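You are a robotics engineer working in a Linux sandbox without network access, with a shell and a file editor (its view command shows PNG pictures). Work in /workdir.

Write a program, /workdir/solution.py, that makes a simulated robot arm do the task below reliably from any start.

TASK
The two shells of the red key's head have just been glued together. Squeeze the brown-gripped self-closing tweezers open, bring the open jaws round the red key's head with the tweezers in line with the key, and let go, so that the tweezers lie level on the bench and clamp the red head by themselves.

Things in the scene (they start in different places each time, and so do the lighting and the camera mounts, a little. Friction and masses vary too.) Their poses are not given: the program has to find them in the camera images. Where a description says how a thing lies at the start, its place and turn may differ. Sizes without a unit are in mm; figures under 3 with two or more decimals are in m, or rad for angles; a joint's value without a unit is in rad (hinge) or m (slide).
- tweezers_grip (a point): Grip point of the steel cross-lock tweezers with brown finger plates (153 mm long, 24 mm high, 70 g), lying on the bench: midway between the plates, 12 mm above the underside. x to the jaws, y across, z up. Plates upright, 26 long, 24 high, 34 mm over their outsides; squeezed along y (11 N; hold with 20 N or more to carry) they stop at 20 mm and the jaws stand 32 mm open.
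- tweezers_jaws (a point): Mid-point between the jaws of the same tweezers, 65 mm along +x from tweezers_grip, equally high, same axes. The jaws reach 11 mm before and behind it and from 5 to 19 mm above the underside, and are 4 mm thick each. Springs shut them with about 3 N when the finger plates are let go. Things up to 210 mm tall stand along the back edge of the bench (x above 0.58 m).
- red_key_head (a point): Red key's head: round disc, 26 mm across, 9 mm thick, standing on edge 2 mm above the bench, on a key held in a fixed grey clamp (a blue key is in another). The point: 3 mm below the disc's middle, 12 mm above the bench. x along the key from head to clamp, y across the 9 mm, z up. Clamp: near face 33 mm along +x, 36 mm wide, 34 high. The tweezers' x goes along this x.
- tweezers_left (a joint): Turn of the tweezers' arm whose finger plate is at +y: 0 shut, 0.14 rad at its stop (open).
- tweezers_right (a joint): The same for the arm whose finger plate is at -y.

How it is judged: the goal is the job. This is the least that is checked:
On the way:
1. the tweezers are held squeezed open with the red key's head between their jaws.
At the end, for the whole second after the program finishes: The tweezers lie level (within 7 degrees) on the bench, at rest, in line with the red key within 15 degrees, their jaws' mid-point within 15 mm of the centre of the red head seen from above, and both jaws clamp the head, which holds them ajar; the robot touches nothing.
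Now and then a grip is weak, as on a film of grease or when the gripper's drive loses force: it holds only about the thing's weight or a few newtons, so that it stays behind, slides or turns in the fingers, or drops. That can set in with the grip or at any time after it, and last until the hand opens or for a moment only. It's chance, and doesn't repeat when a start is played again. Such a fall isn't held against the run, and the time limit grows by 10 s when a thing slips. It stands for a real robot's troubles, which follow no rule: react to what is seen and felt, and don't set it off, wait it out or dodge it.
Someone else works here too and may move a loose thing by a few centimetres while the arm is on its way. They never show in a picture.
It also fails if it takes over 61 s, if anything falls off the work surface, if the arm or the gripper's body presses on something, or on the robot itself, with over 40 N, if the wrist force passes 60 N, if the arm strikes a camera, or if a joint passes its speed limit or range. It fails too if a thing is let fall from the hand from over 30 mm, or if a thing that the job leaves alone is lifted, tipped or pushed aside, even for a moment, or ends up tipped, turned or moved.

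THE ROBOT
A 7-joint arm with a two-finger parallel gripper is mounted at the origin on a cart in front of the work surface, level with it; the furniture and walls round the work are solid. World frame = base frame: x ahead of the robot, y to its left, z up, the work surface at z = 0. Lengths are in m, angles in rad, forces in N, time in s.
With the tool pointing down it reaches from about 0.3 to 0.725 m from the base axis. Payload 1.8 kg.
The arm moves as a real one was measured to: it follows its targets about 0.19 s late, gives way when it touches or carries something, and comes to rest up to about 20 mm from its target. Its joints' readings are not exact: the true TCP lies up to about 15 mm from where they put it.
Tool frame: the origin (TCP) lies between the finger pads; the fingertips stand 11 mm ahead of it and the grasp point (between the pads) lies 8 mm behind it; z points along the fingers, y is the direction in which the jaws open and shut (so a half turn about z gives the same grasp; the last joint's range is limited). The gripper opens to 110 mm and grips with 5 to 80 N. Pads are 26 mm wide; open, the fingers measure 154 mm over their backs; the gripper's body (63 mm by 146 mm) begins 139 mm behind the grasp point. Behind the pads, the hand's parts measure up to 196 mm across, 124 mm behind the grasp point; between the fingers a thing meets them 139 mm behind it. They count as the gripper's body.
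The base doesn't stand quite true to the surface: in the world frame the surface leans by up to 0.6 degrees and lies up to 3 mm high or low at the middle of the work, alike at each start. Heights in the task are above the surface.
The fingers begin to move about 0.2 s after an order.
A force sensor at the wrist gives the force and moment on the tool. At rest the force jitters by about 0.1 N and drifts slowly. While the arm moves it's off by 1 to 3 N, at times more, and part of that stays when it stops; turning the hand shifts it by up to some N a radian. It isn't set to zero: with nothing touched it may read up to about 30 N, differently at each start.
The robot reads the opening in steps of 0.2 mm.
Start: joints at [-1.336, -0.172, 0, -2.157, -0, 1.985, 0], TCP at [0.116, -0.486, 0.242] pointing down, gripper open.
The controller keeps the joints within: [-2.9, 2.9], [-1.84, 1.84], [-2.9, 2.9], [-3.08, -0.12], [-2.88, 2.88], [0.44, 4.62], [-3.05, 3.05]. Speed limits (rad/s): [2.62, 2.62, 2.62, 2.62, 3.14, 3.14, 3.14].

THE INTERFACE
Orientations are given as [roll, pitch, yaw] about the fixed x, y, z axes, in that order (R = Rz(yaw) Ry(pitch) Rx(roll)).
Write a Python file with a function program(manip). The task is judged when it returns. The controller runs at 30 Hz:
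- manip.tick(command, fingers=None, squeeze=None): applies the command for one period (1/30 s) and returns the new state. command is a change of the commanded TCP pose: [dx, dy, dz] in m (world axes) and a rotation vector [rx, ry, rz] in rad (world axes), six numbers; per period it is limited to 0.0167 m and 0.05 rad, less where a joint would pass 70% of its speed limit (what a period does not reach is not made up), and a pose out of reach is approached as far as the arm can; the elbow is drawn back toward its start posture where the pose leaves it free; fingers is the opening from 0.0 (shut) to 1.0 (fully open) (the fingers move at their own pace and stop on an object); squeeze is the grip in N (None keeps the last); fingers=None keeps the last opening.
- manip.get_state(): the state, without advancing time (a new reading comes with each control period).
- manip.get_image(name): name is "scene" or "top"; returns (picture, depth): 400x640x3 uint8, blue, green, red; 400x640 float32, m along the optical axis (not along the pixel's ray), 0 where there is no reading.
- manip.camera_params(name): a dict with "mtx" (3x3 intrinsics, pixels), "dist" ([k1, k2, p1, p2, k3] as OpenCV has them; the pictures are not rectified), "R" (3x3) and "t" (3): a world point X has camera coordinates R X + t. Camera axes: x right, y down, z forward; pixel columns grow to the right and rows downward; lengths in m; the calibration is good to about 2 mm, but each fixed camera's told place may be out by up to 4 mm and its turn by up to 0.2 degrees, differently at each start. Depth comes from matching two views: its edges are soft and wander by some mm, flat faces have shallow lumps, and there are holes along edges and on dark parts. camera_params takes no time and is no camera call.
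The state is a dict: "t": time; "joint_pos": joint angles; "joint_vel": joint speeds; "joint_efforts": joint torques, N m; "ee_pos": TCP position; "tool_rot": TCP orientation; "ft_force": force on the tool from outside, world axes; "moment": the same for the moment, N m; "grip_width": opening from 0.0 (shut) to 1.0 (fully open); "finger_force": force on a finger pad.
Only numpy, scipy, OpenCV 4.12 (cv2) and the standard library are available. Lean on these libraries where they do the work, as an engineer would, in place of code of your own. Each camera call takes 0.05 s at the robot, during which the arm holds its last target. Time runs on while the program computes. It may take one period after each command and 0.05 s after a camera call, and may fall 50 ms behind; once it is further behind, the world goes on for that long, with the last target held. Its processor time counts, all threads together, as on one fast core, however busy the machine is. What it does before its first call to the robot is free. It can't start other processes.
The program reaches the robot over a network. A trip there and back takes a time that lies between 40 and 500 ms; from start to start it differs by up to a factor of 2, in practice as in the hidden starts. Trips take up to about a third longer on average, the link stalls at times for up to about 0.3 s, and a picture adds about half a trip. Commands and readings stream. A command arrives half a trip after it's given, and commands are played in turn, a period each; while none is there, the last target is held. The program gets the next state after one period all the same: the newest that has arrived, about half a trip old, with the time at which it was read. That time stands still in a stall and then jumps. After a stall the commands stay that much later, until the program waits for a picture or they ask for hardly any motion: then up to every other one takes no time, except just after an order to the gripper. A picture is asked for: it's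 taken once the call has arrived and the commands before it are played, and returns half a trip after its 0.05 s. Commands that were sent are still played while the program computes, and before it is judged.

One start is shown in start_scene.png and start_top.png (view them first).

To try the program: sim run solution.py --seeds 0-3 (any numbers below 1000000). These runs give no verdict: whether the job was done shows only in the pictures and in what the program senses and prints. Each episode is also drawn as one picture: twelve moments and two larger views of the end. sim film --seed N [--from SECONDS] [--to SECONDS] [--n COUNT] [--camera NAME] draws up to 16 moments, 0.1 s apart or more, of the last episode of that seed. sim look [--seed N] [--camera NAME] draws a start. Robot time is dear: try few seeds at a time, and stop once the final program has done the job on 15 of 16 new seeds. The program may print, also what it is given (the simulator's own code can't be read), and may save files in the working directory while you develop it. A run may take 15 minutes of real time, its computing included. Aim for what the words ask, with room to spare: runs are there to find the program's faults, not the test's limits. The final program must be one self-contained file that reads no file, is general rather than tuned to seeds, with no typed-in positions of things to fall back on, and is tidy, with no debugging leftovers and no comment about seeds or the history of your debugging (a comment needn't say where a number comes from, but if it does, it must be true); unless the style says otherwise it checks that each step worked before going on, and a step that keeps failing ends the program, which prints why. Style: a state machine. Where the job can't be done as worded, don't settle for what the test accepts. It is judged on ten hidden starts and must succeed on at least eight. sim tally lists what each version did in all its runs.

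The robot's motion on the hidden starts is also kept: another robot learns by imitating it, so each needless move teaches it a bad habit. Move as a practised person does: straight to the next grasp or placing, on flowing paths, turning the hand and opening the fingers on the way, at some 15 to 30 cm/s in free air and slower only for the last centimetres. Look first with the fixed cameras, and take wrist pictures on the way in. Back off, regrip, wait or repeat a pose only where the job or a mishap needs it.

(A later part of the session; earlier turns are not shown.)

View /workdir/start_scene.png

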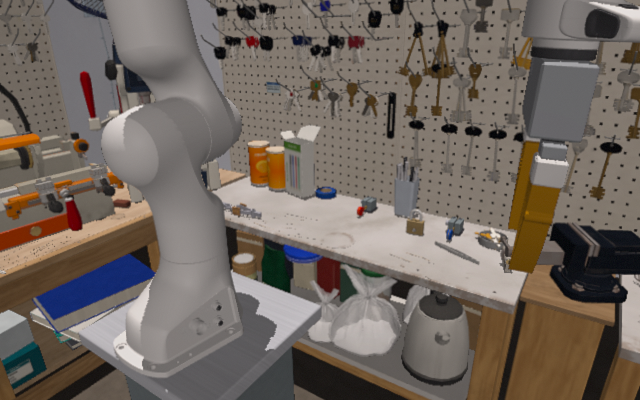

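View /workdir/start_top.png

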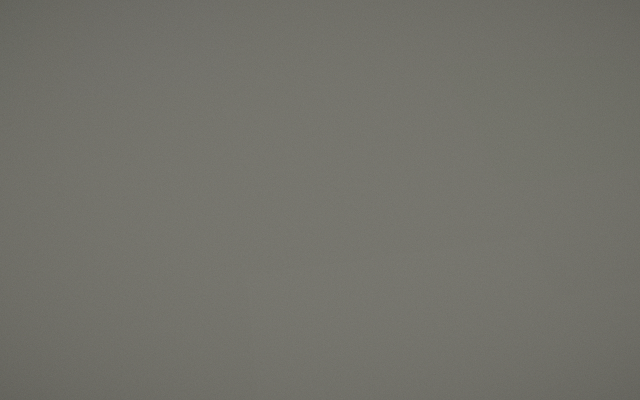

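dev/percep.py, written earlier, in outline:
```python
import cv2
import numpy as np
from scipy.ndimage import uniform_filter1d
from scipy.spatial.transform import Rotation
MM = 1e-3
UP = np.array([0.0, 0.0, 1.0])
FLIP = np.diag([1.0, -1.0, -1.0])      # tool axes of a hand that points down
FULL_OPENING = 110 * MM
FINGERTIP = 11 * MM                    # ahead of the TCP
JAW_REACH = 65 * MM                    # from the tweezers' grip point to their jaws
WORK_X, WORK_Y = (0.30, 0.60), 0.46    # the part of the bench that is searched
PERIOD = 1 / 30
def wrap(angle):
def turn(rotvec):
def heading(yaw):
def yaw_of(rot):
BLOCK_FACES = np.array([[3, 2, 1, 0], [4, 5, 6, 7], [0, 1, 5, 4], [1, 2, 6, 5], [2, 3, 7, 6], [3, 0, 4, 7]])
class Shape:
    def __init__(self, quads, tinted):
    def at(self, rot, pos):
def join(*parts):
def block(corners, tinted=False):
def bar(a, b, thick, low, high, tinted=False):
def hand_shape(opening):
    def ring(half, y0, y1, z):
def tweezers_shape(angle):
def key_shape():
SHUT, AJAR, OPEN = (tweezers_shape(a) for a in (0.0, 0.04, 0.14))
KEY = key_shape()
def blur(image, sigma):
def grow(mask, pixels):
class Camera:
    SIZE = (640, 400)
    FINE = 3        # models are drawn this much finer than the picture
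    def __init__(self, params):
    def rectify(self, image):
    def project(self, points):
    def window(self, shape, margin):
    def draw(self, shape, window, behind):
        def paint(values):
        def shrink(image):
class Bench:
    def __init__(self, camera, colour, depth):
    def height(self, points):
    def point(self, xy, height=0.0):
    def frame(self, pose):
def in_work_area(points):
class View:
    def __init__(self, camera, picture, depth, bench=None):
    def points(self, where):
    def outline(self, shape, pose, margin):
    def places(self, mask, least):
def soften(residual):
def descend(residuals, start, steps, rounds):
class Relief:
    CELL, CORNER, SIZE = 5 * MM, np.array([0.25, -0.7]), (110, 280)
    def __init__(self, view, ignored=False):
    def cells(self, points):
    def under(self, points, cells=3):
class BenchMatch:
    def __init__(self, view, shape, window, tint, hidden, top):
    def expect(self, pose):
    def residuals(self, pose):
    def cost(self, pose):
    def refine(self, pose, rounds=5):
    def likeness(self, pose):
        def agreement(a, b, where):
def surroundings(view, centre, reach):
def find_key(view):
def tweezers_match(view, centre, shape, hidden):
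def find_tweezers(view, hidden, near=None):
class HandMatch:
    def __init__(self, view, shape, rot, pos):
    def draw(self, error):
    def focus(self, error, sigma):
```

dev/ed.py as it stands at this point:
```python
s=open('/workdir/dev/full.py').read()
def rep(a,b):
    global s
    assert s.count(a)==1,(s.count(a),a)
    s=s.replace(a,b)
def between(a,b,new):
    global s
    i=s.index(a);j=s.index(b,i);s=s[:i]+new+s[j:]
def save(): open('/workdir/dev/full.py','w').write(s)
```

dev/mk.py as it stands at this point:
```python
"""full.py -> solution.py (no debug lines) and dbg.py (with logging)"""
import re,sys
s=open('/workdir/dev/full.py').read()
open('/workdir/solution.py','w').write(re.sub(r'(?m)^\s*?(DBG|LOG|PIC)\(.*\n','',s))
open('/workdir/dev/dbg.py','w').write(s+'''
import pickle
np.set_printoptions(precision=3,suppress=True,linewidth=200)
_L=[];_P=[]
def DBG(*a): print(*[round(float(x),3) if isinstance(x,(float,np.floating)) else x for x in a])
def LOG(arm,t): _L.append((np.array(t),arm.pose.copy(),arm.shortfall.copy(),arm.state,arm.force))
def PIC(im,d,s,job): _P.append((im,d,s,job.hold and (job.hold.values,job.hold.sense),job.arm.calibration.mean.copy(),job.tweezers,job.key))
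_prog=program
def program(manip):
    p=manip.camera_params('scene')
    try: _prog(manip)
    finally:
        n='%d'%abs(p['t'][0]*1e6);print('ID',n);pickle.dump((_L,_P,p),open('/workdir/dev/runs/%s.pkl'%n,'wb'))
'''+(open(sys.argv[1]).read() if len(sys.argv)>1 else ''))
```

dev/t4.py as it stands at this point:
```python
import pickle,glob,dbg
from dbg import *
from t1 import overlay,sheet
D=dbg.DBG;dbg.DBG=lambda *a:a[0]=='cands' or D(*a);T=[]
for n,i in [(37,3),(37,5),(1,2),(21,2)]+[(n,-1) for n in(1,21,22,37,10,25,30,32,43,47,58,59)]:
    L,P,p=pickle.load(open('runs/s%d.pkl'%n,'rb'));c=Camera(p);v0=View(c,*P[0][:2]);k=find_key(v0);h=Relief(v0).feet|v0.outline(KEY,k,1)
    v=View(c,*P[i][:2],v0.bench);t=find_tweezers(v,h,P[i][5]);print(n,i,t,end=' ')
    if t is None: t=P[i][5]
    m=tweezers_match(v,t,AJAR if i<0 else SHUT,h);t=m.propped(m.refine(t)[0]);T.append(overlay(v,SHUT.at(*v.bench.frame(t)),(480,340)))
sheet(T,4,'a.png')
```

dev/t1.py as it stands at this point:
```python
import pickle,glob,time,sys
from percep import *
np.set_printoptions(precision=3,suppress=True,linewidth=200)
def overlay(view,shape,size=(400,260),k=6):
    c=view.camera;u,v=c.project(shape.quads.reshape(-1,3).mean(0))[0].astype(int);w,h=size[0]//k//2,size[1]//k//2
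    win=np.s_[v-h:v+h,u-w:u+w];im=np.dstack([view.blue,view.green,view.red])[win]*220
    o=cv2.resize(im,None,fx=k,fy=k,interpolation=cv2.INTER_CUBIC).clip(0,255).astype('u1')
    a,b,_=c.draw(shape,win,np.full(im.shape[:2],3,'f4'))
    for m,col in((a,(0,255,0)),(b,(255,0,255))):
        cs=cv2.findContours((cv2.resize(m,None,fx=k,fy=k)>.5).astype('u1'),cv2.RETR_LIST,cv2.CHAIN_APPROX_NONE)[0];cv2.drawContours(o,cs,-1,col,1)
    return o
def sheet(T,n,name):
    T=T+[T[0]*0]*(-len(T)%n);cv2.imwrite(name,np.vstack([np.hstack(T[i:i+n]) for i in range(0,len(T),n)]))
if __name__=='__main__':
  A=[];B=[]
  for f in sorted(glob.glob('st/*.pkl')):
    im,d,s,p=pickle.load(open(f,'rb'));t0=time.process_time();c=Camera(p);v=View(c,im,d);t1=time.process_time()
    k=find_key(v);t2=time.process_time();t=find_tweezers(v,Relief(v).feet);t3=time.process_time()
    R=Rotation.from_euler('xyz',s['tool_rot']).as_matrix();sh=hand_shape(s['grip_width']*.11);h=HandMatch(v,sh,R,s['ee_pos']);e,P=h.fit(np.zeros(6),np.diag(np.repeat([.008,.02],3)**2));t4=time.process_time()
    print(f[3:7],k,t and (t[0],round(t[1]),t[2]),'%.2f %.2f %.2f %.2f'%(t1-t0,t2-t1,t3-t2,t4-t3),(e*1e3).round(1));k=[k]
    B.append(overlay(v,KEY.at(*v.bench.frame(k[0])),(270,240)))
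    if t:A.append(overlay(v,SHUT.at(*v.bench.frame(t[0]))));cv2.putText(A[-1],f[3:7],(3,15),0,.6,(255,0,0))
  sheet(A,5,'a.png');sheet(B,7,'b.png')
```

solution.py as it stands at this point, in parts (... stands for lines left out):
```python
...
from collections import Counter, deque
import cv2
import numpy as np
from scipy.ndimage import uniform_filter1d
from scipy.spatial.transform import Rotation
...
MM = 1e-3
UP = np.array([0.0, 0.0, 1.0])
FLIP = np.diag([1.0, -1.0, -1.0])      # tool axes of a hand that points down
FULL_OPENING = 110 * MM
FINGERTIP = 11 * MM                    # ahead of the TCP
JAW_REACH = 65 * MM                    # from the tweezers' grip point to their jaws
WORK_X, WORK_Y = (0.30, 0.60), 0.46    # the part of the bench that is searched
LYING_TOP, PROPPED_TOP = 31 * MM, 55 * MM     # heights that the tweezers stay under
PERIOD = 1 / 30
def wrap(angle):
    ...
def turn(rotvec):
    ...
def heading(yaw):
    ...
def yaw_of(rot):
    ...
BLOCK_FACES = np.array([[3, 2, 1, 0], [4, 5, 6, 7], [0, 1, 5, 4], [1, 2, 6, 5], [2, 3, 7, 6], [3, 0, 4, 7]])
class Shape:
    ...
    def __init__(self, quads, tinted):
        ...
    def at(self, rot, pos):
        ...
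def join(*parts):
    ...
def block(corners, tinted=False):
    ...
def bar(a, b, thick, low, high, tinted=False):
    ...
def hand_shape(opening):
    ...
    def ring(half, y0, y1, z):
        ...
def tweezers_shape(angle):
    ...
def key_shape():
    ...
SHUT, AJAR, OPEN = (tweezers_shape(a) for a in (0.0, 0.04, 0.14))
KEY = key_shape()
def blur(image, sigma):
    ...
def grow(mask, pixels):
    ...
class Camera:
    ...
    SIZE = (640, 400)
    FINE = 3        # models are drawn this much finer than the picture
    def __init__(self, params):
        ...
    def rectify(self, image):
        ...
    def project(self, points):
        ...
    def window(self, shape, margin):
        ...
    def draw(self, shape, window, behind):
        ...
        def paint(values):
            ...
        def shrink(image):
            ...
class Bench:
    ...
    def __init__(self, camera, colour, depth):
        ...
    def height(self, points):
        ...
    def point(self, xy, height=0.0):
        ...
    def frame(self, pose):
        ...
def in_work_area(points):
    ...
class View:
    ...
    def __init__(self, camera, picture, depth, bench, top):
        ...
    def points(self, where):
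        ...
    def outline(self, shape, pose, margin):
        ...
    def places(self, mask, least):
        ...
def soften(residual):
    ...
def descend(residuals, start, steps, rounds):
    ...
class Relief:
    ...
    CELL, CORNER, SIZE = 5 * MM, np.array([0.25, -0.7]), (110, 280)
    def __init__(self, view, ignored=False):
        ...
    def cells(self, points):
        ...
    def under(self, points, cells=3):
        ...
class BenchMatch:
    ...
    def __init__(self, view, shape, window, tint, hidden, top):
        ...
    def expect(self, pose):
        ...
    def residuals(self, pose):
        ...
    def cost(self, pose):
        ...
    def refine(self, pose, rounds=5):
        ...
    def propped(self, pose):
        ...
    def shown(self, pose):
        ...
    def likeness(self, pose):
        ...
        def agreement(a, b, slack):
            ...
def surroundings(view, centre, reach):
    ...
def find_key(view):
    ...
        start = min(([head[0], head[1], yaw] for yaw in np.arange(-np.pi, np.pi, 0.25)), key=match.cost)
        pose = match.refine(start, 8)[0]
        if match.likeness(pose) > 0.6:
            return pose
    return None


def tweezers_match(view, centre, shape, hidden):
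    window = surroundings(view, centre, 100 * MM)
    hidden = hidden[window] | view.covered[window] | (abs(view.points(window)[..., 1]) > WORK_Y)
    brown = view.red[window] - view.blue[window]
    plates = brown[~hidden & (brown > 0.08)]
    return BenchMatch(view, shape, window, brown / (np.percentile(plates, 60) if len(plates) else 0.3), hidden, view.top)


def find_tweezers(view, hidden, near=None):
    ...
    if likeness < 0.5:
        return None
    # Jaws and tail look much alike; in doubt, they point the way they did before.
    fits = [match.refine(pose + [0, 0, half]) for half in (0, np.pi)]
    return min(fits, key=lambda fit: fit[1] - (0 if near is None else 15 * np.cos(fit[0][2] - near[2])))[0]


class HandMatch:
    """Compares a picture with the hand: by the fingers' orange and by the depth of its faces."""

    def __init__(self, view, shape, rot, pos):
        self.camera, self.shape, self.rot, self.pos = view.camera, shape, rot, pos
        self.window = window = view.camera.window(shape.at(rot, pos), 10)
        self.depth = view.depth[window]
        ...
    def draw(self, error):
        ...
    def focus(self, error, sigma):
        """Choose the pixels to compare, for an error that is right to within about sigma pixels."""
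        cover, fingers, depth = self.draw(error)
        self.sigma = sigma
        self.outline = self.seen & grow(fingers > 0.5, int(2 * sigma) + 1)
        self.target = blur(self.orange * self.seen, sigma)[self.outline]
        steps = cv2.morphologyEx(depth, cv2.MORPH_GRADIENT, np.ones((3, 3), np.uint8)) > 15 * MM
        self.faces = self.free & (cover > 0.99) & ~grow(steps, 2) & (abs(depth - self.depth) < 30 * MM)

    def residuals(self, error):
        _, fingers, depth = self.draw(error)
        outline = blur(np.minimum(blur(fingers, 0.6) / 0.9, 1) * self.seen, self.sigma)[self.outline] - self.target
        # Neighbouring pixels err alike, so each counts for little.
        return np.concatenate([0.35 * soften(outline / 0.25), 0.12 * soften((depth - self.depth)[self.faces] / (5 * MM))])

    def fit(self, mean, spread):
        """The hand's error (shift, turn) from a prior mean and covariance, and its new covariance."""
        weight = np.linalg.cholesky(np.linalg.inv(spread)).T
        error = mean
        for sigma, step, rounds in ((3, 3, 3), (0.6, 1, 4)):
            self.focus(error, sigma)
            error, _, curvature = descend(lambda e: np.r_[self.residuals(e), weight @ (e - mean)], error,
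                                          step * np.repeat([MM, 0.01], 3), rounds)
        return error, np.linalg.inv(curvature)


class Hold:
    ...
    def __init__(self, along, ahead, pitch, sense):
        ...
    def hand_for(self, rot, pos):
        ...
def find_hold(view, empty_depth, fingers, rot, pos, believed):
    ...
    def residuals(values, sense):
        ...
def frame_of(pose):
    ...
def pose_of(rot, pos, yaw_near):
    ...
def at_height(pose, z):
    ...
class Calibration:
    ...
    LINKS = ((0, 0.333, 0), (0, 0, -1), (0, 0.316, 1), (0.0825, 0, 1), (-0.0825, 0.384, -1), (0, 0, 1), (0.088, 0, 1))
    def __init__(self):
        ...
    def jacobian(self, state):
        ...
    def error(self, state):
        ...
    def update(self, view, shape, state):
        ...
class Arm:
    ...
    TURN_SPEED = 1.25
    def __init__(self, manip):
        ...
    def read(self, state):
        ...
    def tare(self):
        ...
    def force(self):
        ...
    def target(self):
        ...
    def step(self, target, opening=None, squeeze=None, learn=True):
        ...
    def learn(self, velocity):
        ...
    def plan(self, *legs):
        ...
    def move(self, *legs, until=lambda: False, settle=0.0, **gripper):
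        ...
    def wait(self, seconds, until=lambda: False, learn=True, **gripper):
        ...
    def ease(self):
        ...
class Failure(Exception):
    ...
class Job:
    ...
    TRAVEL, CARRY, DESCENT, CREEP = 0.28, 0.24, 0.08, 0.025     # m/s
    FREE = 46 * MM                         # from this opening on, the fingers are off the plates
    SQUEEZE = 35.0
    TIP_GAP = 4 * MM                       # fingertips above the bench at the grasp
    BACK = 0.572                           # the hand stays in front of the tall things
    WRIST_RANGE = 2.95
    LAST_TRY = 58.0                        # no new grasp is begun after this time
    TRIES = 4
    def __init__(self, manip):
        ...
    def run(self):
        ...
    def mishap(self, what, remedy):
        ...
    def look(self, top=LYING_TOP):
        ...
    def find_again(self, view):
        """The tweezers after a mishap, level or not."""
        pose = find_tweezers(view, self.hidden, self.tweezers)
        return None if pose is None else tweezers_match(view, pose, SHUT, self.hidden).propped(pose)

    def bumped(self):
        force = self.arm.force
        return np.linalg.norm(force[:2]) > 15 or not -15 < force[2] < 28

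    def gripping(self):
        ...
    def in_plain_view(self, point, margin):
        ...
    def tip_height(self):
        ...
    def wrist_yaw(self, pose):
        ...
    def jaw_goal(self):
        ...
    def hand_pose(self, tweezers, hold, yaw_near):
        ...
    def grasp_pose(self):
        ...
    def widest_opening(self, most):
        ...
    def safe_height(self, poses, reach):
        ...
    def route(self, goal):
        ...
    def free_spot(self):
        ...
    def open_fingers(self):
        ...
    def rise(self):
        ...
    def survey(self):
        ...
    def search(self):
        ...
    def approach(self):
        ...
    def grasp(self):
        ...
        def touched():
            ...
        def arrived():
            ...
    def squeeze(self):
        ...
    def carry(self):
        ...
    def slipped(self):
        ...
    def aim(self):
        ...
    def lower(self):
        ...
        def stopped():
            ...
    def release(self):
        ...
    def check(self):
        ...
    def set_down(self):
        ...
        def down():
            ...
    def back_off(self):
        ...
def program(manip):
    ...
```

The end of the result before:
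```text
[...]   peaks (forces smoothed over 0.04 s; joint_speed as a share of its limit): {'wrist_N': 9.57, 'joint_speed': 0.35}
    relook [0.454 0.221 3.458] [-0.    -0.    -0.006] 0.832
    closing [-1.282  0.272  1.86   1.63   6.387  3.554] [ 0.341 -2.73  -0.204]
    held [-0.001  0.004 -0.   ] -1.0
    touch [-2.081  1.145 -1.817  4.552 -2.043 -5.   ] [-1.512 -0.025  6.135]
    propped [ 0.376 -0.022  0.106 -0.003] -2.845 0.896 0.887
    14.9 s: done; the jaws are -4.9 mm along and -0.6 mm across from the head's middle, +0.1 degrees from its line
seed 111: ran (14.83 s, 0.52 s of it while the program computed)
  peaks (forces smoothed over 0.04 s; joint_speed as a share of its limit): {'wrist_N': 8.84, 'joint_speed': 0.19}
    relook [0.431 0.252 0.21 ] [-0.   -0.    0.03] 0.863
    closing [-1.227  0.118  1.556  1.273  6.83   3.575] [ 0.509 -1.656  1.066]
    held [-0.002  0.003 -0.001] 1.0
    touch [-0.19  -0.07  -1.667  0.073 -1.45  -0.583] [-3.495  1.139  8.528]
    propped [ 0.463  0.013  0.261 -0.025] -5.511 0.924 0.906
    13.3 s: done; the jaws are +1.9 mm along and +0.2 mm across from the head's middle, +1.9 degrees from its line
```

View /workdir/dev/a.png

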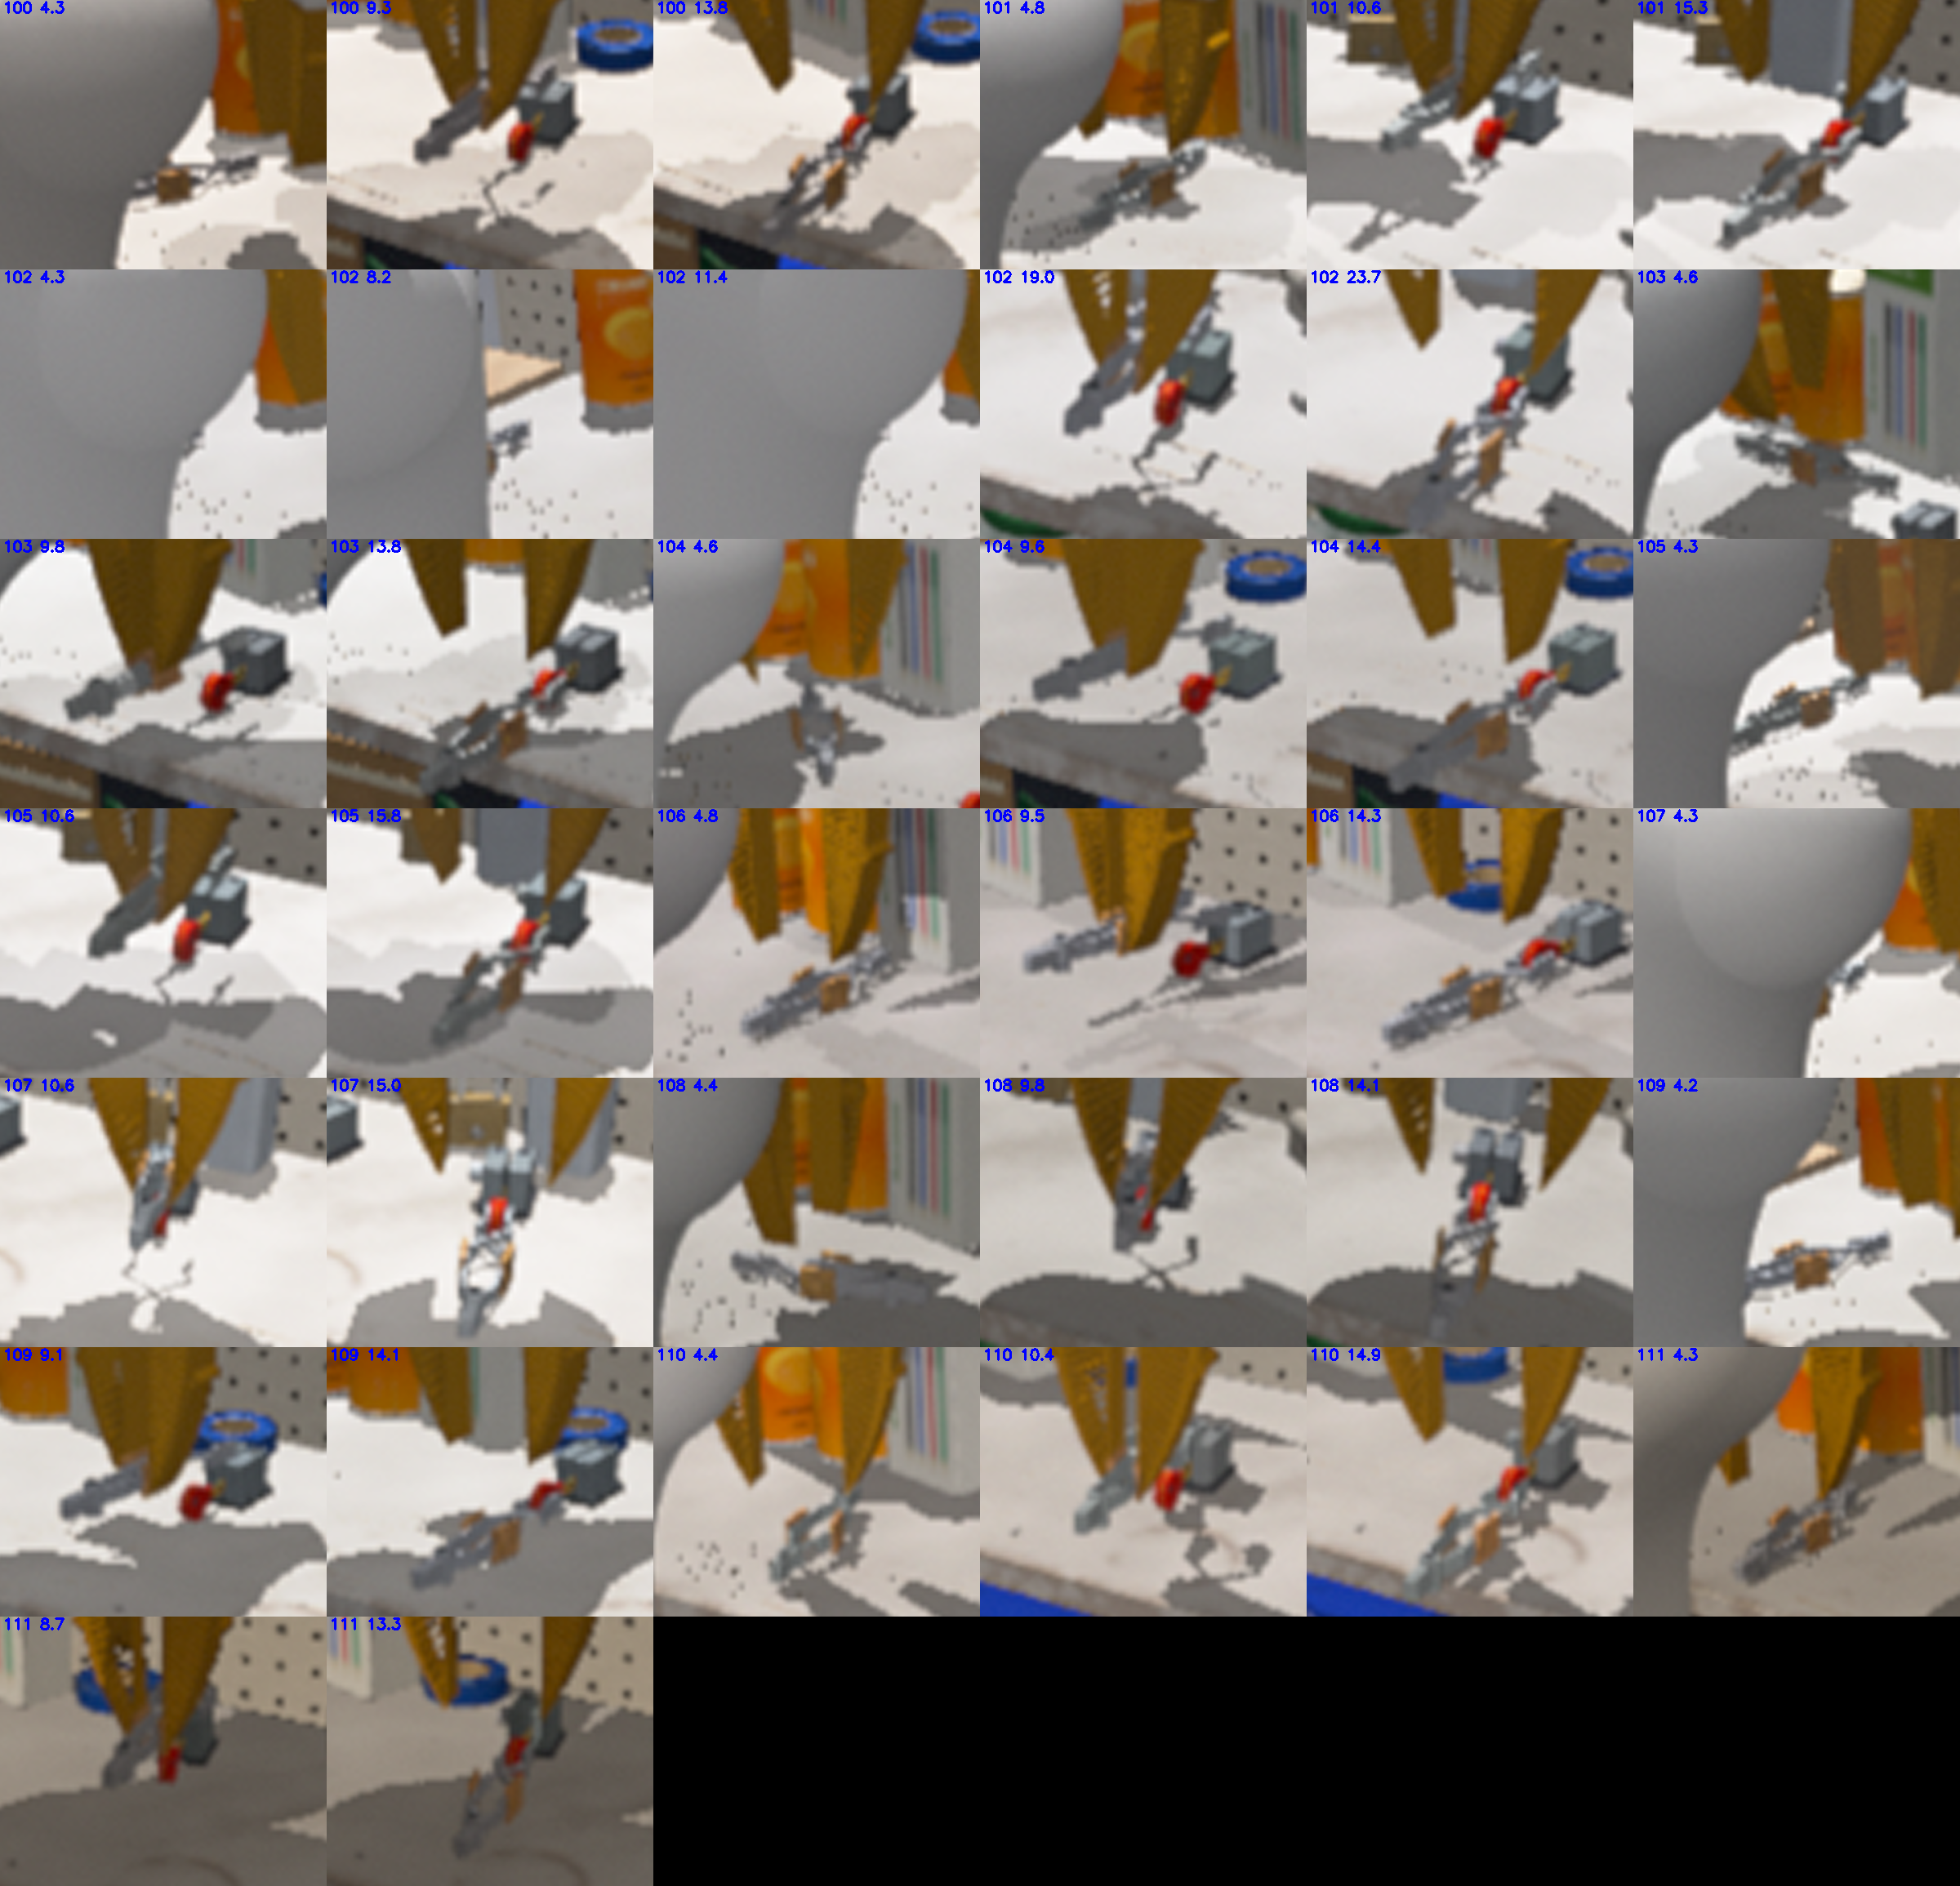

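```bash
cd /workdir/dev; sed -i 's/^from percep import \*/from dbg import */' t1.py; cat > t5.py <<'E'
import pickle,glob,dbg
from dbg import *
from t1 import overlay,sheet
from scipy.optimize import minimize
dbg.DBG=lambda *a:0;T=[]
def keymatch(v,k,shape=KEY):
    red=v.red-np.maximum(v.green,v.blue);w=surroundings(v,k,.085);m=v.outline(Shape(KEY.quads[KEY.tinted],KEY.tinted[KEY.tinted]),k,0)&(red>.15)
    return BenchMatch(v,shape,w,red[w]/np.percentile(red[m],40),grow(v.height[w]>.045,1),.045)
def nm(m,x):
    S=np.array([.002,.002,.04]);r=minimize(lambda z:m.cost(x+z*S),np.zeros(3),method='Nelder-Mead',options=dict(initial_simplex=np.vstack([np.zeros(3),np.eye(3)]),xatol=.05,fatol=.2));return x+r.x*S,r.fun
for n in [106,21,30,37,103,101,108,109,107,104,110,111,100,102,105,44,47,43]:
    L,P,p=pickle.load(open('runs/s%d.pkl'%n,'rb'));c=Camera(p);v0=View(c,*P[0][:2],None,.031);k=find_key(v0);h=Relief(v0).feet|v0.outline(KEY,k,1)
    km=keymatch(v0,k);k2,c2=nm(km,k)
    v=View(c,*P[-1][:2],v0.bench,.031);m=tweezers_match(v,P[-1][5],AJAR,h);t=m.refine(P[-1][5])[0];t2,c3=nm(m,t)
    off=turn(-k2[2]*UP)[:2,:2]@(t2[:2]+.065*heading(t2[2])[:2]-k2[:2])
    print(n,k,(k2-k)*1e3,round(km.cost(k)-c2),'tw',(t2-t)*1e3,round(m.cost(t)-c3),'off',(off*1e3).round(1),round(np.degrees(t2[2]-k2[2]),1))
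    if len(T)<8:T+=[overlay(v0,KEY.at(*v.bench.frame(k2)),(600,360),10)[:360,:600],overlay(v,AJAR.at(*v.bench.frame(t2)),(700,360),10)[:360,50:650]]
sheet(T,2,'a.png')
E
python3 t5.py
```

View /workdir/dev/a.png

```text
106 [ 0.54   0.038 -0.259] [-0.369 -0.329  7.477] 2 tw [ -0.378  -0.201 -24.765] 13 off [-5.4  2.8] 7.0
21 [ 0.484  0.171 -0.306] [ 0.221  0.05  -2.474] 4 tw [-0.485 -0.405  3.878] 4 off [-1.2  0.5] 6.3
30 [ 0.57  -0.007 -0.33 ] [ 0.633  0.045 36.346] 11 tw [0.548 0.397 7.248] 7 off [-0.6  0. ] 3.8
37 [ 0.46  -0.301 -0.299] [-0.317 -0.385  7.411] 5 tw [ 0.747 -0.048 10.844] 7 off [1.6 1.3] 2.3
103 [0.419 0.113 0.029] [ 0.598  0.328 -0.322] 1 tw [ 0.38   0.717 -2.495] 3 off [-5.2  0.3] 5.3
101 [ 0.538 -0.176 -0.035] [  0.505   0.666 -14.178] 3 tw [ 1.188 -0.028 -9.974] 4 off [ 3.2 -0.3] -1.4
108 [ 0.469 -0.186  0.273] [-0.653 -0.416  5.048] 2 tw [-0.65  -0.143 -3.406] 6 off [-0.1  0.4] -2.7
109 [ 0.511  0.094 -0.022] [  0.715   0.642 -16.166] 8 tw [-1.196 -0.495 -2.897] 6 off [-6.3 -1.3] 3.7
107 [ 0.514 -0.127  0.309] [-0.857  0.006 -0.425] 7 tw [-0.6   -0.436  0.76 ] 3 off [-4.3  1.9] 0.9
104 [ 0.432  0.068 -0.105] [  0.211   0.756 -19.084] 2 tw [0.242 0.917 7.363] 4 off [0.9 0.3] 3.7
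110 [ 0.447 -0.012  0.112] [  1.254   0.612 -27.82 ] 7 tw [0.36  0.05  2.574] 3 off [-5.8 -1. ] 1.8
111 [0.527 0.031 0.236] [ 0.464  0.674 -2.05 ] 2 tw [-0.052  0.195 -0.325] 4 off [ 1.2 -0.1] 2.0
100 [0.447 0.092 0.234] [ 0.402  0.749 -9.273] 6 tw [-0.193 -0.158  0.719] 2 off [-2.   0.3] 1.3
102 [ 0.444 -0.21   0.038] [-0.525 -0.22  -1.762] 3 tw [0.436 0.124 4.313] 5 off [1.  0.6] 0.3
105 [ 0.52  -0.175  0.03 ] [-0.438  0.294 -6.79 ] 3 tw [ 0.536 -0.226 -6.142] 6 off [ 3.8 -0.3] 0.4
44 [ 0.454 -0.199 -0.11 ] [0.28  0.214 5.226] 7 tw [1.295 0.247 7.977] 9 off [ 3.5 -1.3] -0.0
47 [ 0.452 -0.293  0.212] [-1.854 -0.516  8.032] 8 tw [-0.877  0.125  1.647] 8 off [ 5.1 -0.3] -0.0
43 [ 0.463 -0.148 -0.13 ] [-0.245  0.313 -3.294] 2 tw [-0.662  0.2    4.867] 8 off [-2.2  0.2] 0.4
```

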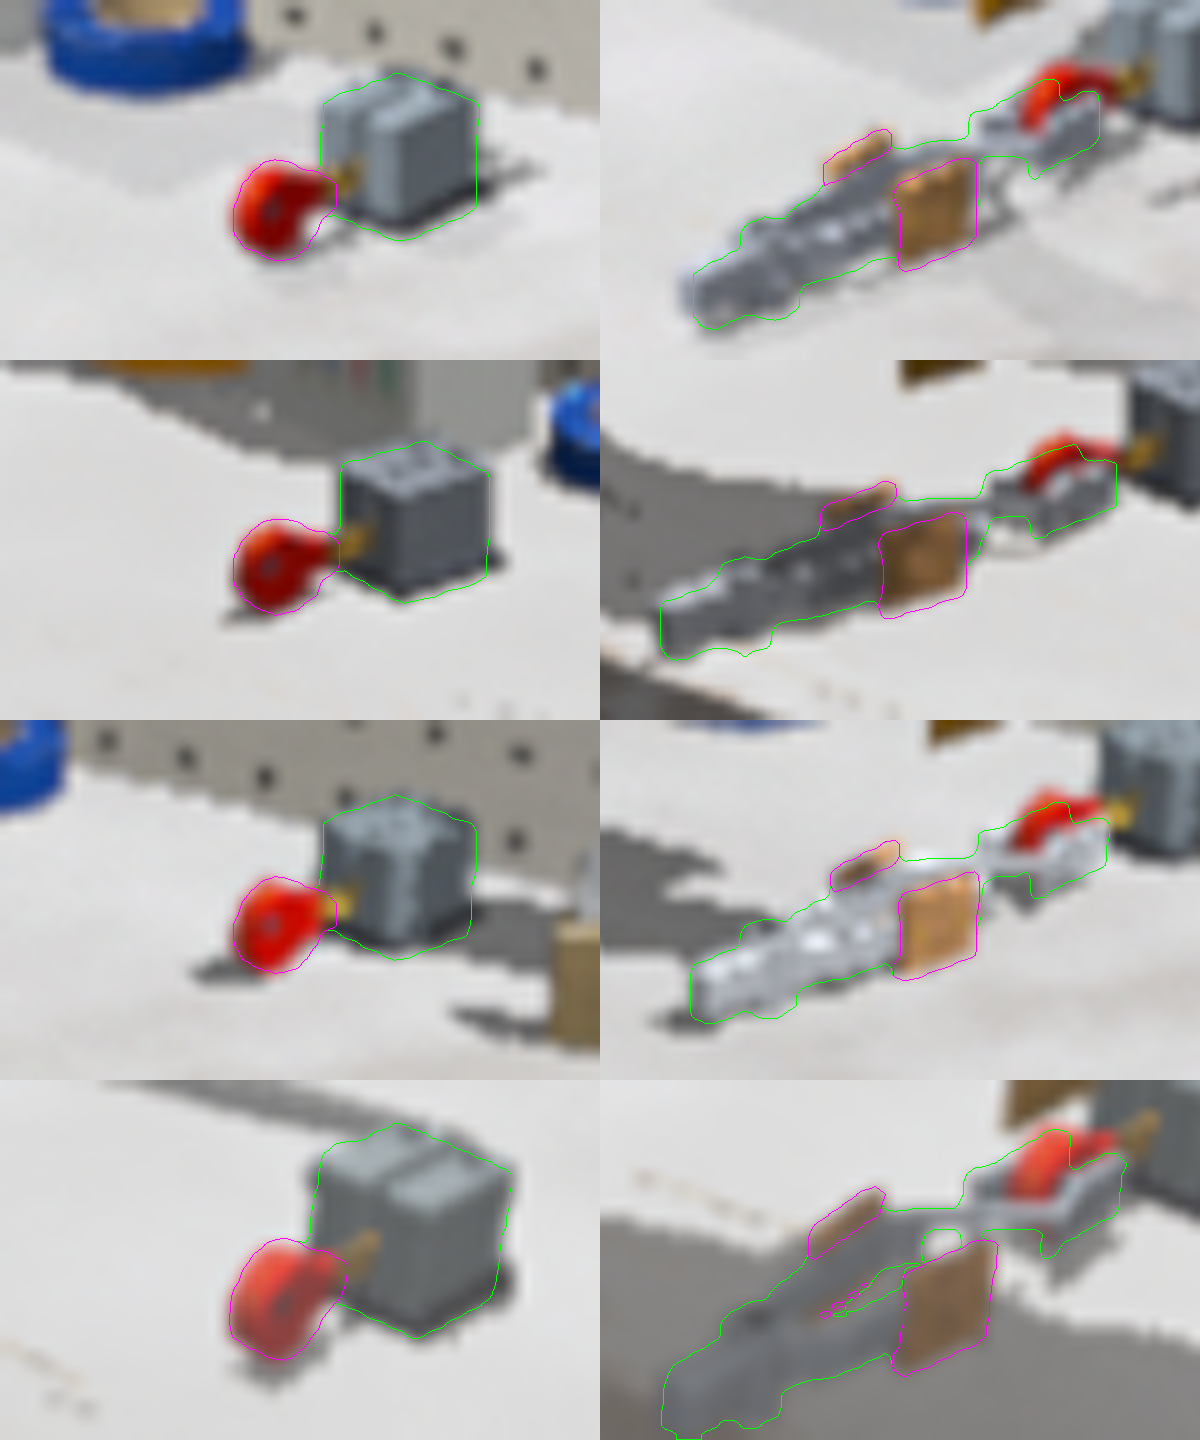

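```bash
cd /workdir/dev; cat > t6.py <<'E'
import pickle,glob,dbg
from dbg import *
dbg.DBG=lambda *a:0;A=[];T=[]
for n in [106,21,30,37,103,101,108,109,107,104,110,111,100,102,105,44,47,43,32,58]:
    L,P,p=pickle.load(open('runs/s%d.pkl'%n,'rb'));c=Camera(p);v0=View(c,*P[0][:2],None,.031);k=P[-1][6];h=Relief(v0).feet|v0.outline(KEY,k,1)
    v=View(c,*P[-1][:2],v0.bench,.031);t=tweezers_match(v,P[-1][5],AJAR,h).refine(P[-1][5])[0]
    i=max(i for i,l in enumerate(L) if l[3]['finger_force']>25);hp=L[i][1];vals,sense=P[-2][3]
    ray=v.bench.point(t)-c.pos;ray=ray[:2]/np.linalg.norm(ray[:2]);d=t[:2]-hp[:2]-vals[0]*heading(hp[5])[:2]
    im,dd,s=P[-2][:3];v=View(c,im,dd,v0.bench,.031);cal=Calibration();cal.eye=c.pos;cal.mean=P[-1][4];e=cal.error(s)
    m=HandMatch(v,join(hand_shape(s['grip_width']*.11),Hold(*vals,sense).shape),Rotation.from_euler('xyz',s['tool_rot']).as_matrix(),s['ee_pos']);m.focus(e,.6)
    cov,f,dep=m.draw(e);r=(m.depth-dep)*1e3;dt=cv2.distanceTransform(m.faces.astype('u1'),cv2.DIST_C,3)
    row=[d@ray*1e3,(d[1]*ray[0]-d[0]*ray[1])*1e3]+[np.median(r[(dt==j if j<3 else dt>=j)&(g)]) for g in(f>.5,f<.5) for j in(1,2,3)]
    A.append(row);print(n,k,np.round(row,1),(m.faces&(f>.5)).sum(),(m.faces&(f<.5)).sum())
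    o=cv2.applyColorMap(np.clip(np.nan_to_num(r)*8+128,0,255).astype('u1'),cv2.COLORMAP_TURBO);o[~m.faces]//=4;T.append(cv2.resize(o,(320,500),interpolation=cv2.INTER_NEAREST))
print(np.nanmean(A,0),np.nanstd(A,0));cv2.imwrite('a.png',np.vstack([np.hstack(T[:6]),np.hstack(T[6:12])]))
E
python3 t6.py 2>/dev/null
```

View /workdir/dev/a.png

```text
106 [ 0.54   0.038 -0.259] [-7.9 -0.6  1.   2.2  1.7  0.2  0.1 -0. ] 399 1284
21 [ 0.484  0.171 -0.306] [-6.4 -0.5 -3.4 -2.5 -0.1  0.   0.1 -0.1] 208 563
30 [ 0.57  -0.007 -0.33 ] [-5.4 -5.3  2.   1.9  2.3 -0.1 -1.  -0.5] 372 1193
37 [ 0.46  -0.301 -0.299] [-2.2 -0.1  1.9  2.3  1.1 -0.1 -0.4 -0.3] 862 2751
103 [0.419 0.113 0.029] [-9.5 -0.9 -2.1 -1.2 -0.6 -1.7 -2.  -1.1] 459 878
101 [ 0.538 -0.176 -0.035] [ 0.5  3.3  1.9  0.7  0.9  0.3 -0.2 -0.9] 544 1968
108 [ 0.469 -0.186  0.273] [ 2.5  4.   1.5  1.1  1.  -0.3 -0.6 -0.9] 561 2511
109 [ 0.511  0.094 -0.022] [-4.6 -1.9  0.6  0.6 -0.7  0.2 -0.5  0. ] 434 1369
107 [ 0.514 -0.127  0.309] [-7.3  3.3  0.5  0.2 -0.  -0.3 -0.6 -0.3] 467 2014
104 [ 0.432  0.068 -0.105] [-1.5 -3.8  0.3  1.   1.2 -0.2  0.   0.4] 565 1563
110 [ 0.447 -0.012  0.112] [-4.  -0.4  1.4  1.  -0.6  0.2 -0.1 -0.1] 503 1834
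111 [0.527 0.031 0.236] [-2.6 -1.3  1.1 -0.1 -0.1  0.6  0.  -0.2] 367 1540
100 [0.447 0.092 0.234] [-3.   2.2  1.9  0.  -0.5  0.7  0.5 -0.2] 450 1662
102 [ 0.444 -0.21   0.038] [-1.9  0.9  0.7  0.5  0.6 -0.3 -0.6 -0.5] 684 2645
105 [ 0.52  -0.175  0.03 ] [-5.7  3.7  1.6  1.   0.6  0.8  0.1 -0.8] 582 1971
44 [ 0.454 -0.199 -0.11 ] [-4.3  1.8  1.1  0.8  0.2  0.4  0.1 -0.2] 757 2680
47 [ 0.452 -0.293  0.212] [ 2.9 -0.3  2.1  1.9  1.7 -0.5 -0.9 -0.5] 747 3200
43 [ 0.463 -0.148 -0.13 ] [-1.8  2.5  0.6  0.8  0.8  0.4 -0.1  0.4] 733 2180
32 [0.489 0.117 0.046] [-7.6 -0.3 -0.6 -0.5 -0.7  0.4  0.1  0.5] 467 1443
58 [ 0.448  0.116 -0.198] [-2.5  1.5 -1.2 -1.2 -1.1  0.1 -0.3 -0.6] 400 1102
[-3.61   0.383  0.642  0.521  0.394  0.045 -0.306 -0.305] [3.25  2.402 1.415 1.185 0.922 0.525 0.525 0.444]
```

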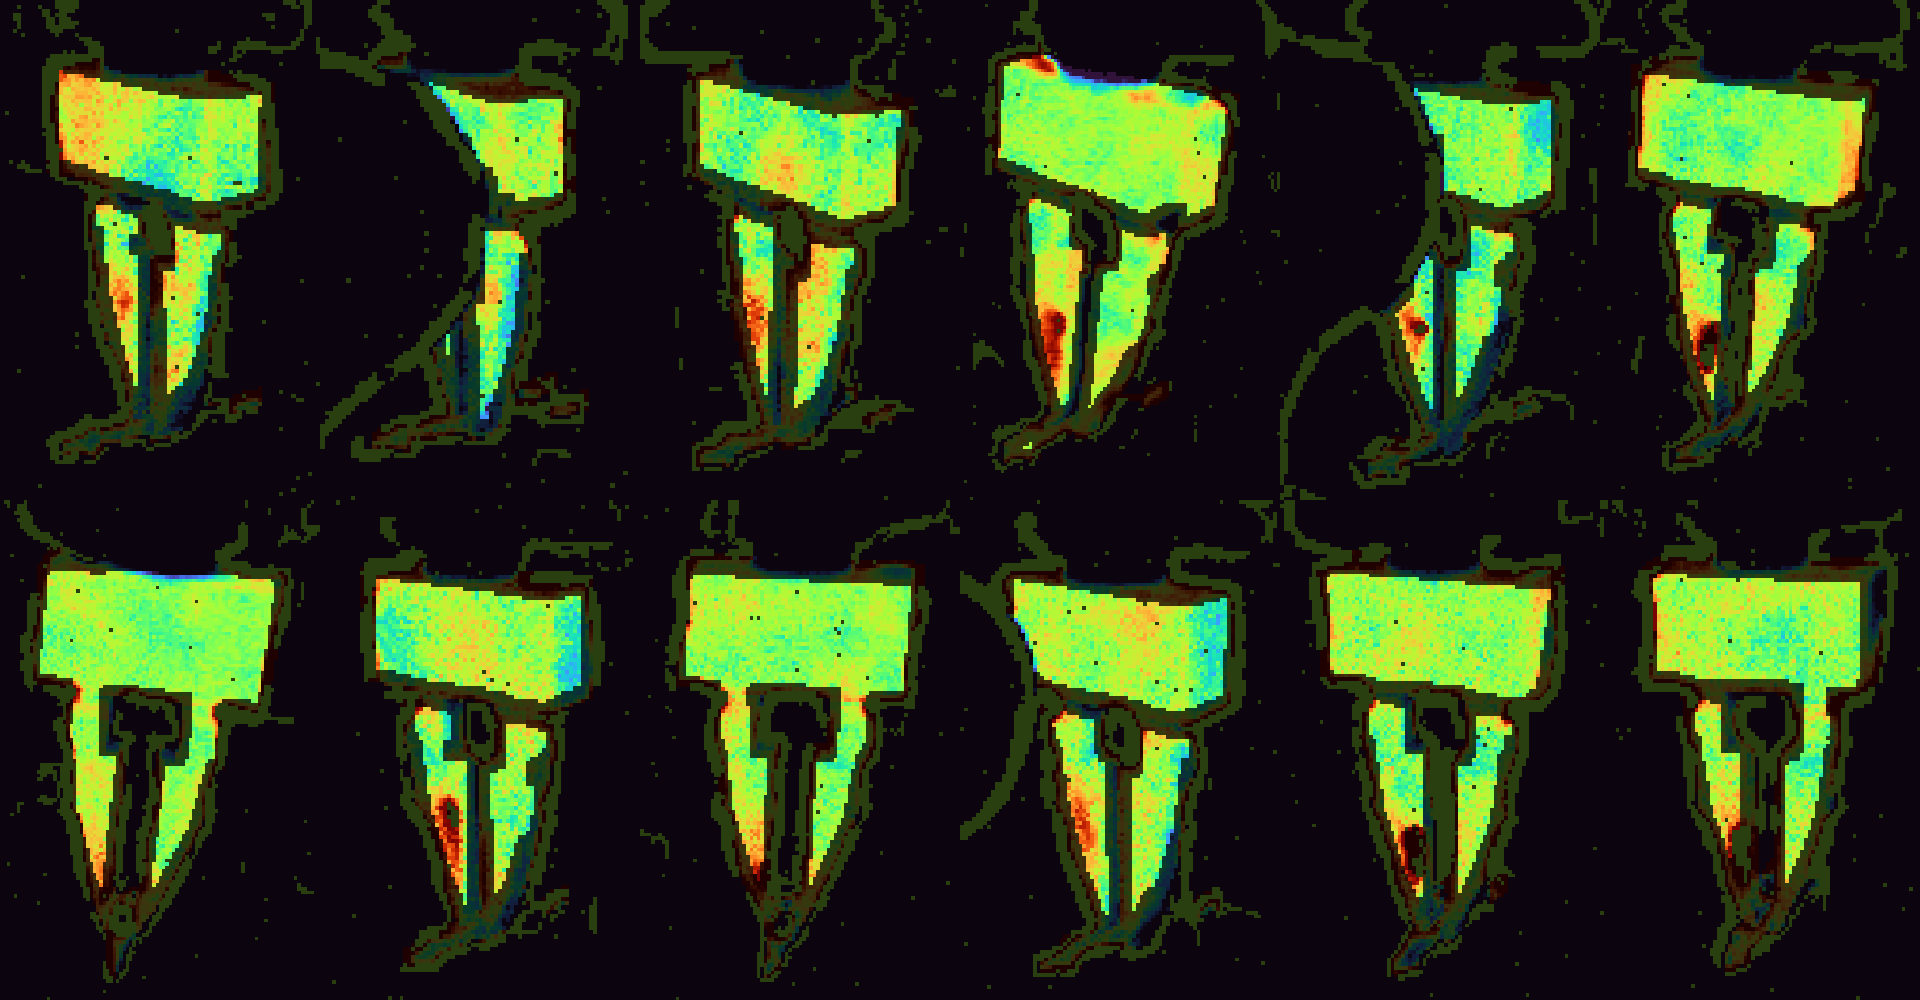

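```bash
cd /workdir/dev; cat > t7.py <<'E'
import pickle,glob,dbg
from dbg import *
dbg.DBG=lambda *a:0;D=[]
for n in [106,21,30,37,103,101,108,109,107,104,110,111,100,102,105,44,47,43,32,58,10,25,59,22]:
    L,P,p=pickle.load(open('runs/s%d.pkl'%n,'rb'));c=Camera(p);v0=View(c,*P[0][:2],None,.031);k=P[-1][6];h=Relief(v0).feet|v0.outline(KEY,k,1)
    V=[View(c,*q[:2],v0.bench,.031) for q in P];t=tweezers_match(V[-1],P[-1][5],AJAR,h).refine(P[-1][5])[0]
    i=max(i for i,l in enumerate(L) if l[3]['finger_force']>25);D.append((V,P,t,L[i][3]))
foc=HandMatch.focus
def run(name,wf,wpos,wall=.12):
    def focus(self,e,s):
        foc(self,e,s);self.fm=(self.draw(e)[1]>.5)[self.faces]
    def residuals(self, error):
        _, fingers, depth = self.draw(error)
        outline = blur(np.minimum(blur(fingers, 0.6) / 0.9, 1) * self.seen, self.sigma)[self.outline] - self.target
        r=(self.depth-depth)[self.faces];w=np.where(self.fm,np.where(r>0,wpos,1)*wf,1)
        return np.concatenate([0.35 * soften(outline / 0.25), wall*w * soften(r / (5 * MM))])
    HandMatch.focus=focus;HandMatch.residuals=residuals;A=[]
    for V,P,t,s in D:
        cal=Calibration()
        for v,q in list(zip(V,P))[:-1]:
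            sh=hand_shape(q[2]['grip_width']*.11);cal.update(v,join(sh,Hold(*q[3][0],q[3][1]).shape) if q[3] else sh,q[2])
        e=cal.error(s);R=turn(e[3:])@Rotation.from_euler('xyz',s['tool_rot']).as_matrix();pos=s['ee_pos']+e[:3]
        H=find_hold(v,V[0].depth,hand_shape(.0185),turn(cal.error(q[2])[3:])@Rotation.from_euler('xyz',q[2]['tool_rot']).as_matrix(),q[2]['ee_pos']+cal.error(q[2])[:3],Hold(*q[3][0],q[3][1]))
        g=pos+R@H.pos;ray=g-v.camera.pos;ray=ray[:2]/np.linalg.norm(ray[:2]);d=t[:2]-g[:2];a=heading(t[2])[:2]
        A.append([d@ray,d@a,d[1]*a[0]-d[0]*a[1],v.bench.height(g),*e[3:],H.values[0]-q[3][0][0]])
    A=np.array(A)*1e3;print(name,A.mean(0).round(1),A.std(0).round(1),abs(A[:,:3]).max(0).round(1))
run('base',1,1);run('pos.3',1,.3);run('pos.6',1,.6);run('nofinger',0,1);run('half',.5,.5)
E
python3 t7.py
```

```text
base [ -2.3  -1.6  -1.1  -0.6  20.7  15.6 -36.6  -1.7] [3.2 2.6 3.  1.9 7.2 5.9 4.6 1.7] [8.6 6.8 7. ]
pos.3 [ -1.5  -1.   -0.8  -0.4  18.6  18.3 -36.4  -1.5] [3.2 2.7 2.9 2.  6.8 6.  4.  1.8] [7.2 5.5 6.2]
pos.6 [ -2.1  -1.4  -1.1  -0.5  20.5  17.1 -36.8  -1.6] [3.3 2.7 3.  2.  6.3 5.7 4.3 1.7] [7.6 6.  7.2]
nofinger [ -2.1  -1.4  -1.1  -0.6  20.3  16.5 -35.9  -1.6] [3.5 2.8 3.1 1.9 6.3 5.9 4.3 1.7] [8.8 6.9 6.6]
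half [ -2.1  -1.5  -1.1  -0.5  20.5  16.9 -36.3  -1.5] [3.3 2.6 3.  1.9 7.  5.7 4.4 1.6] [8.2 6.2 6.6]
```

```bash
cd /workdir/dev; python3 - <<'E'
from ed import *
rep('''        self.faces = self.free & (cover > 0.99) & ~grow(steps, 2) & (abs(depth - self.depth) < 30 * MM)
''','''        self.faces = self.free & (cover > 0.99) & ~grow(steps, 2) & (abs(depth - self.depth) < 30 * MM)
        self.ribbed = fingers[self.faces] > 0.5
''')
between("        # Neighbouring pixels err alike","    def fit(self, mean",'''        beyond = (self.depth - depth)[self.faces]
        # Neighbouring pixels err alike, so each counts for little; less still where it may see through the ribs.
        weight = np.where(self.ribbed & (beyond > 0), 0.04, 0.12)
        return np.concatenate([0.35 * soften(outline / 0.25), weight * soften(beyond / (5 * MM))])

''')
rep('''def tweezers_match(view, centre, shape, hidden):
    window = surroundings(view, centre, 100 * MM)''','''def tweezers_match(view, centre, shape, hidden, reach=100 * MM):
    window = surroundings(view, centre, reach)''')
rep('''class HandMatch:''','''def find_shifted(view, hidden, old):
    """The tweezers a few centimetres from their old pose and pointing as before, or None.
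    One end is enough for this, so it serves when the robot's shoulder hides the plates."""
    match = tweezers_match(view, old, SHUT, hidden, 130 * MM)
    starts = old[:2] + np.mgrid[-40:41:8, -40:41:8].reshape(2, -1).T * MM

    def residuals(xy):
        return match.residuals(np.r_[xy, old[2]])

    start = min(starts, key=lambda xy: np.square(residuals(xy)).sum())
    pose = np.r_[descend(residuals, start, (2 * MM, 2 * MM), 5)[0], old[2]]
    DBG('shifted',pose,match.likeness(pose),match.shown(pose))
    return pose if match.likeness(pose) > 0.5 else None


class HandMatch:''')
rep('''        pose = find_tweezers(view, self.hidden, self.tweezers)
        return None if pose is None else tweezers_match(view, pose, SHUT, self.hidden).propped(pose)
''','''        pose = find_tweezers(view, self.hidden, self.tweezers)
        if pose is not None:
            return tweezers_match(view, pose, SHUT, self.hidden).propped(pose)
        if self.tweezers is not None and not self.in_plain_view(self.tweezers, 0.1):
            return find_shifted(view, self.hidden, self.tweezers)
        return None
''')
save()
E
python3 mk.py; cat > t8.py <<'E'
import pickle,glob,dbg
from dbg import *
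D=dbg.DBG;dbg.DBG=lambda *a:a[0]=='shifted' and D(*a)
for n,i,tr in [(102,1,(.433,.393,.09)),(102,2,(.433,.393,.09)),(21,1,0),(10,1,0),(107,1,0),(100,1,0),(10,0,0)]:
    L,P,p=pickle.load(open('runs/s%d.pkl'%n,'rb'));c=Camera(p);v0=View(c,*P[0][:2],None,.031);k=P[-1][6];h=Relief(v0).feet|v0.outline(KEY,k,1)
    tr=np.array(tr or P[1][5]);print(n,i,tr)
    for top in(.031,.055):
      v=View(c,*P[i][:2],v0.bench,top)
      for d in([.025,-.01,.03],[-.02,.02,-.04]): find_shifted(v,h,tr+d)
E
python3 t8.py
```

```text
102 1 [0.433 0.393 0.09 ]
shifted [0.418 0.381 0.12 ] 0.053 0.047
shifted [0.415 0.383 0.05 ] 0.067 0.049
shifted [0.418 0.381 0.12 ] 0.053 0.047
shifted [0.415 0.383 0.05 ] 0.067 0.049
102 2 [0.433 0.393 0.09 ]
shifted [0.432 0.392 0.12 ] 0.66 0.232
shifted [0.434 0.396 0.05 ] 0.702 0.229
shifted [0.431 0.391 0.12 ] 0.637 0.233
shifted [0.434 0.396 0.05 ] 0.702 0.229
21 1 [0.456 0.401 5.871]
shifted [0.451 0.397 5.901] 0.444 0.207
shifted [0.454 0.402 5.831] 0.708 0.2
shifted [0.451 0.397 5.901] 0.444 0.207
shifted [0.454 0.402 5.831] 0.708 0.2
10 1 [0.4   0.353 4.419]
shifted [0.394 0.347 4.449] 0.493 0.182
shifted [0.397 0.347 4.379] 0.574 0.182
shifted [0.394 0.347 4.449] 0.533 0.182
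shifted [0.397 0.347 4.379] 0.574 0.182
107 1 [0.464 0.381 0.05 ]
shifted [0.457 0.379 0.08 ] 0.267 0.162
shifted [0.462 0.383 0.01 ] 0.433 0.172
shifted [0.457 0.379 0.08 ] 0.261 0.162
shifted [0.462 0.383 0.01 ] 0.414 0.168
100 1 [0.48  0.355 5.859]
shifted [0.48  0.355 5.889] 0.913 0.61
shifted [0.482 0.356 5.819] 0.925 0.609
shifted [0.48  0.355 5.889] 0.908 0.611
shifted [0.481 0.356 5.819] 0.917 0.611
10 0 [0.4   0.353 4.419]
shifted [0.399 0.354 4.449] 0.781 0.238
shifted [0.4   0.354 4.379] 0.803 0.261
shifted [0.398 0.353 4.449] 0.764 0.239
shifted [0.4   0.353 4.379] 0.782 0.258
```

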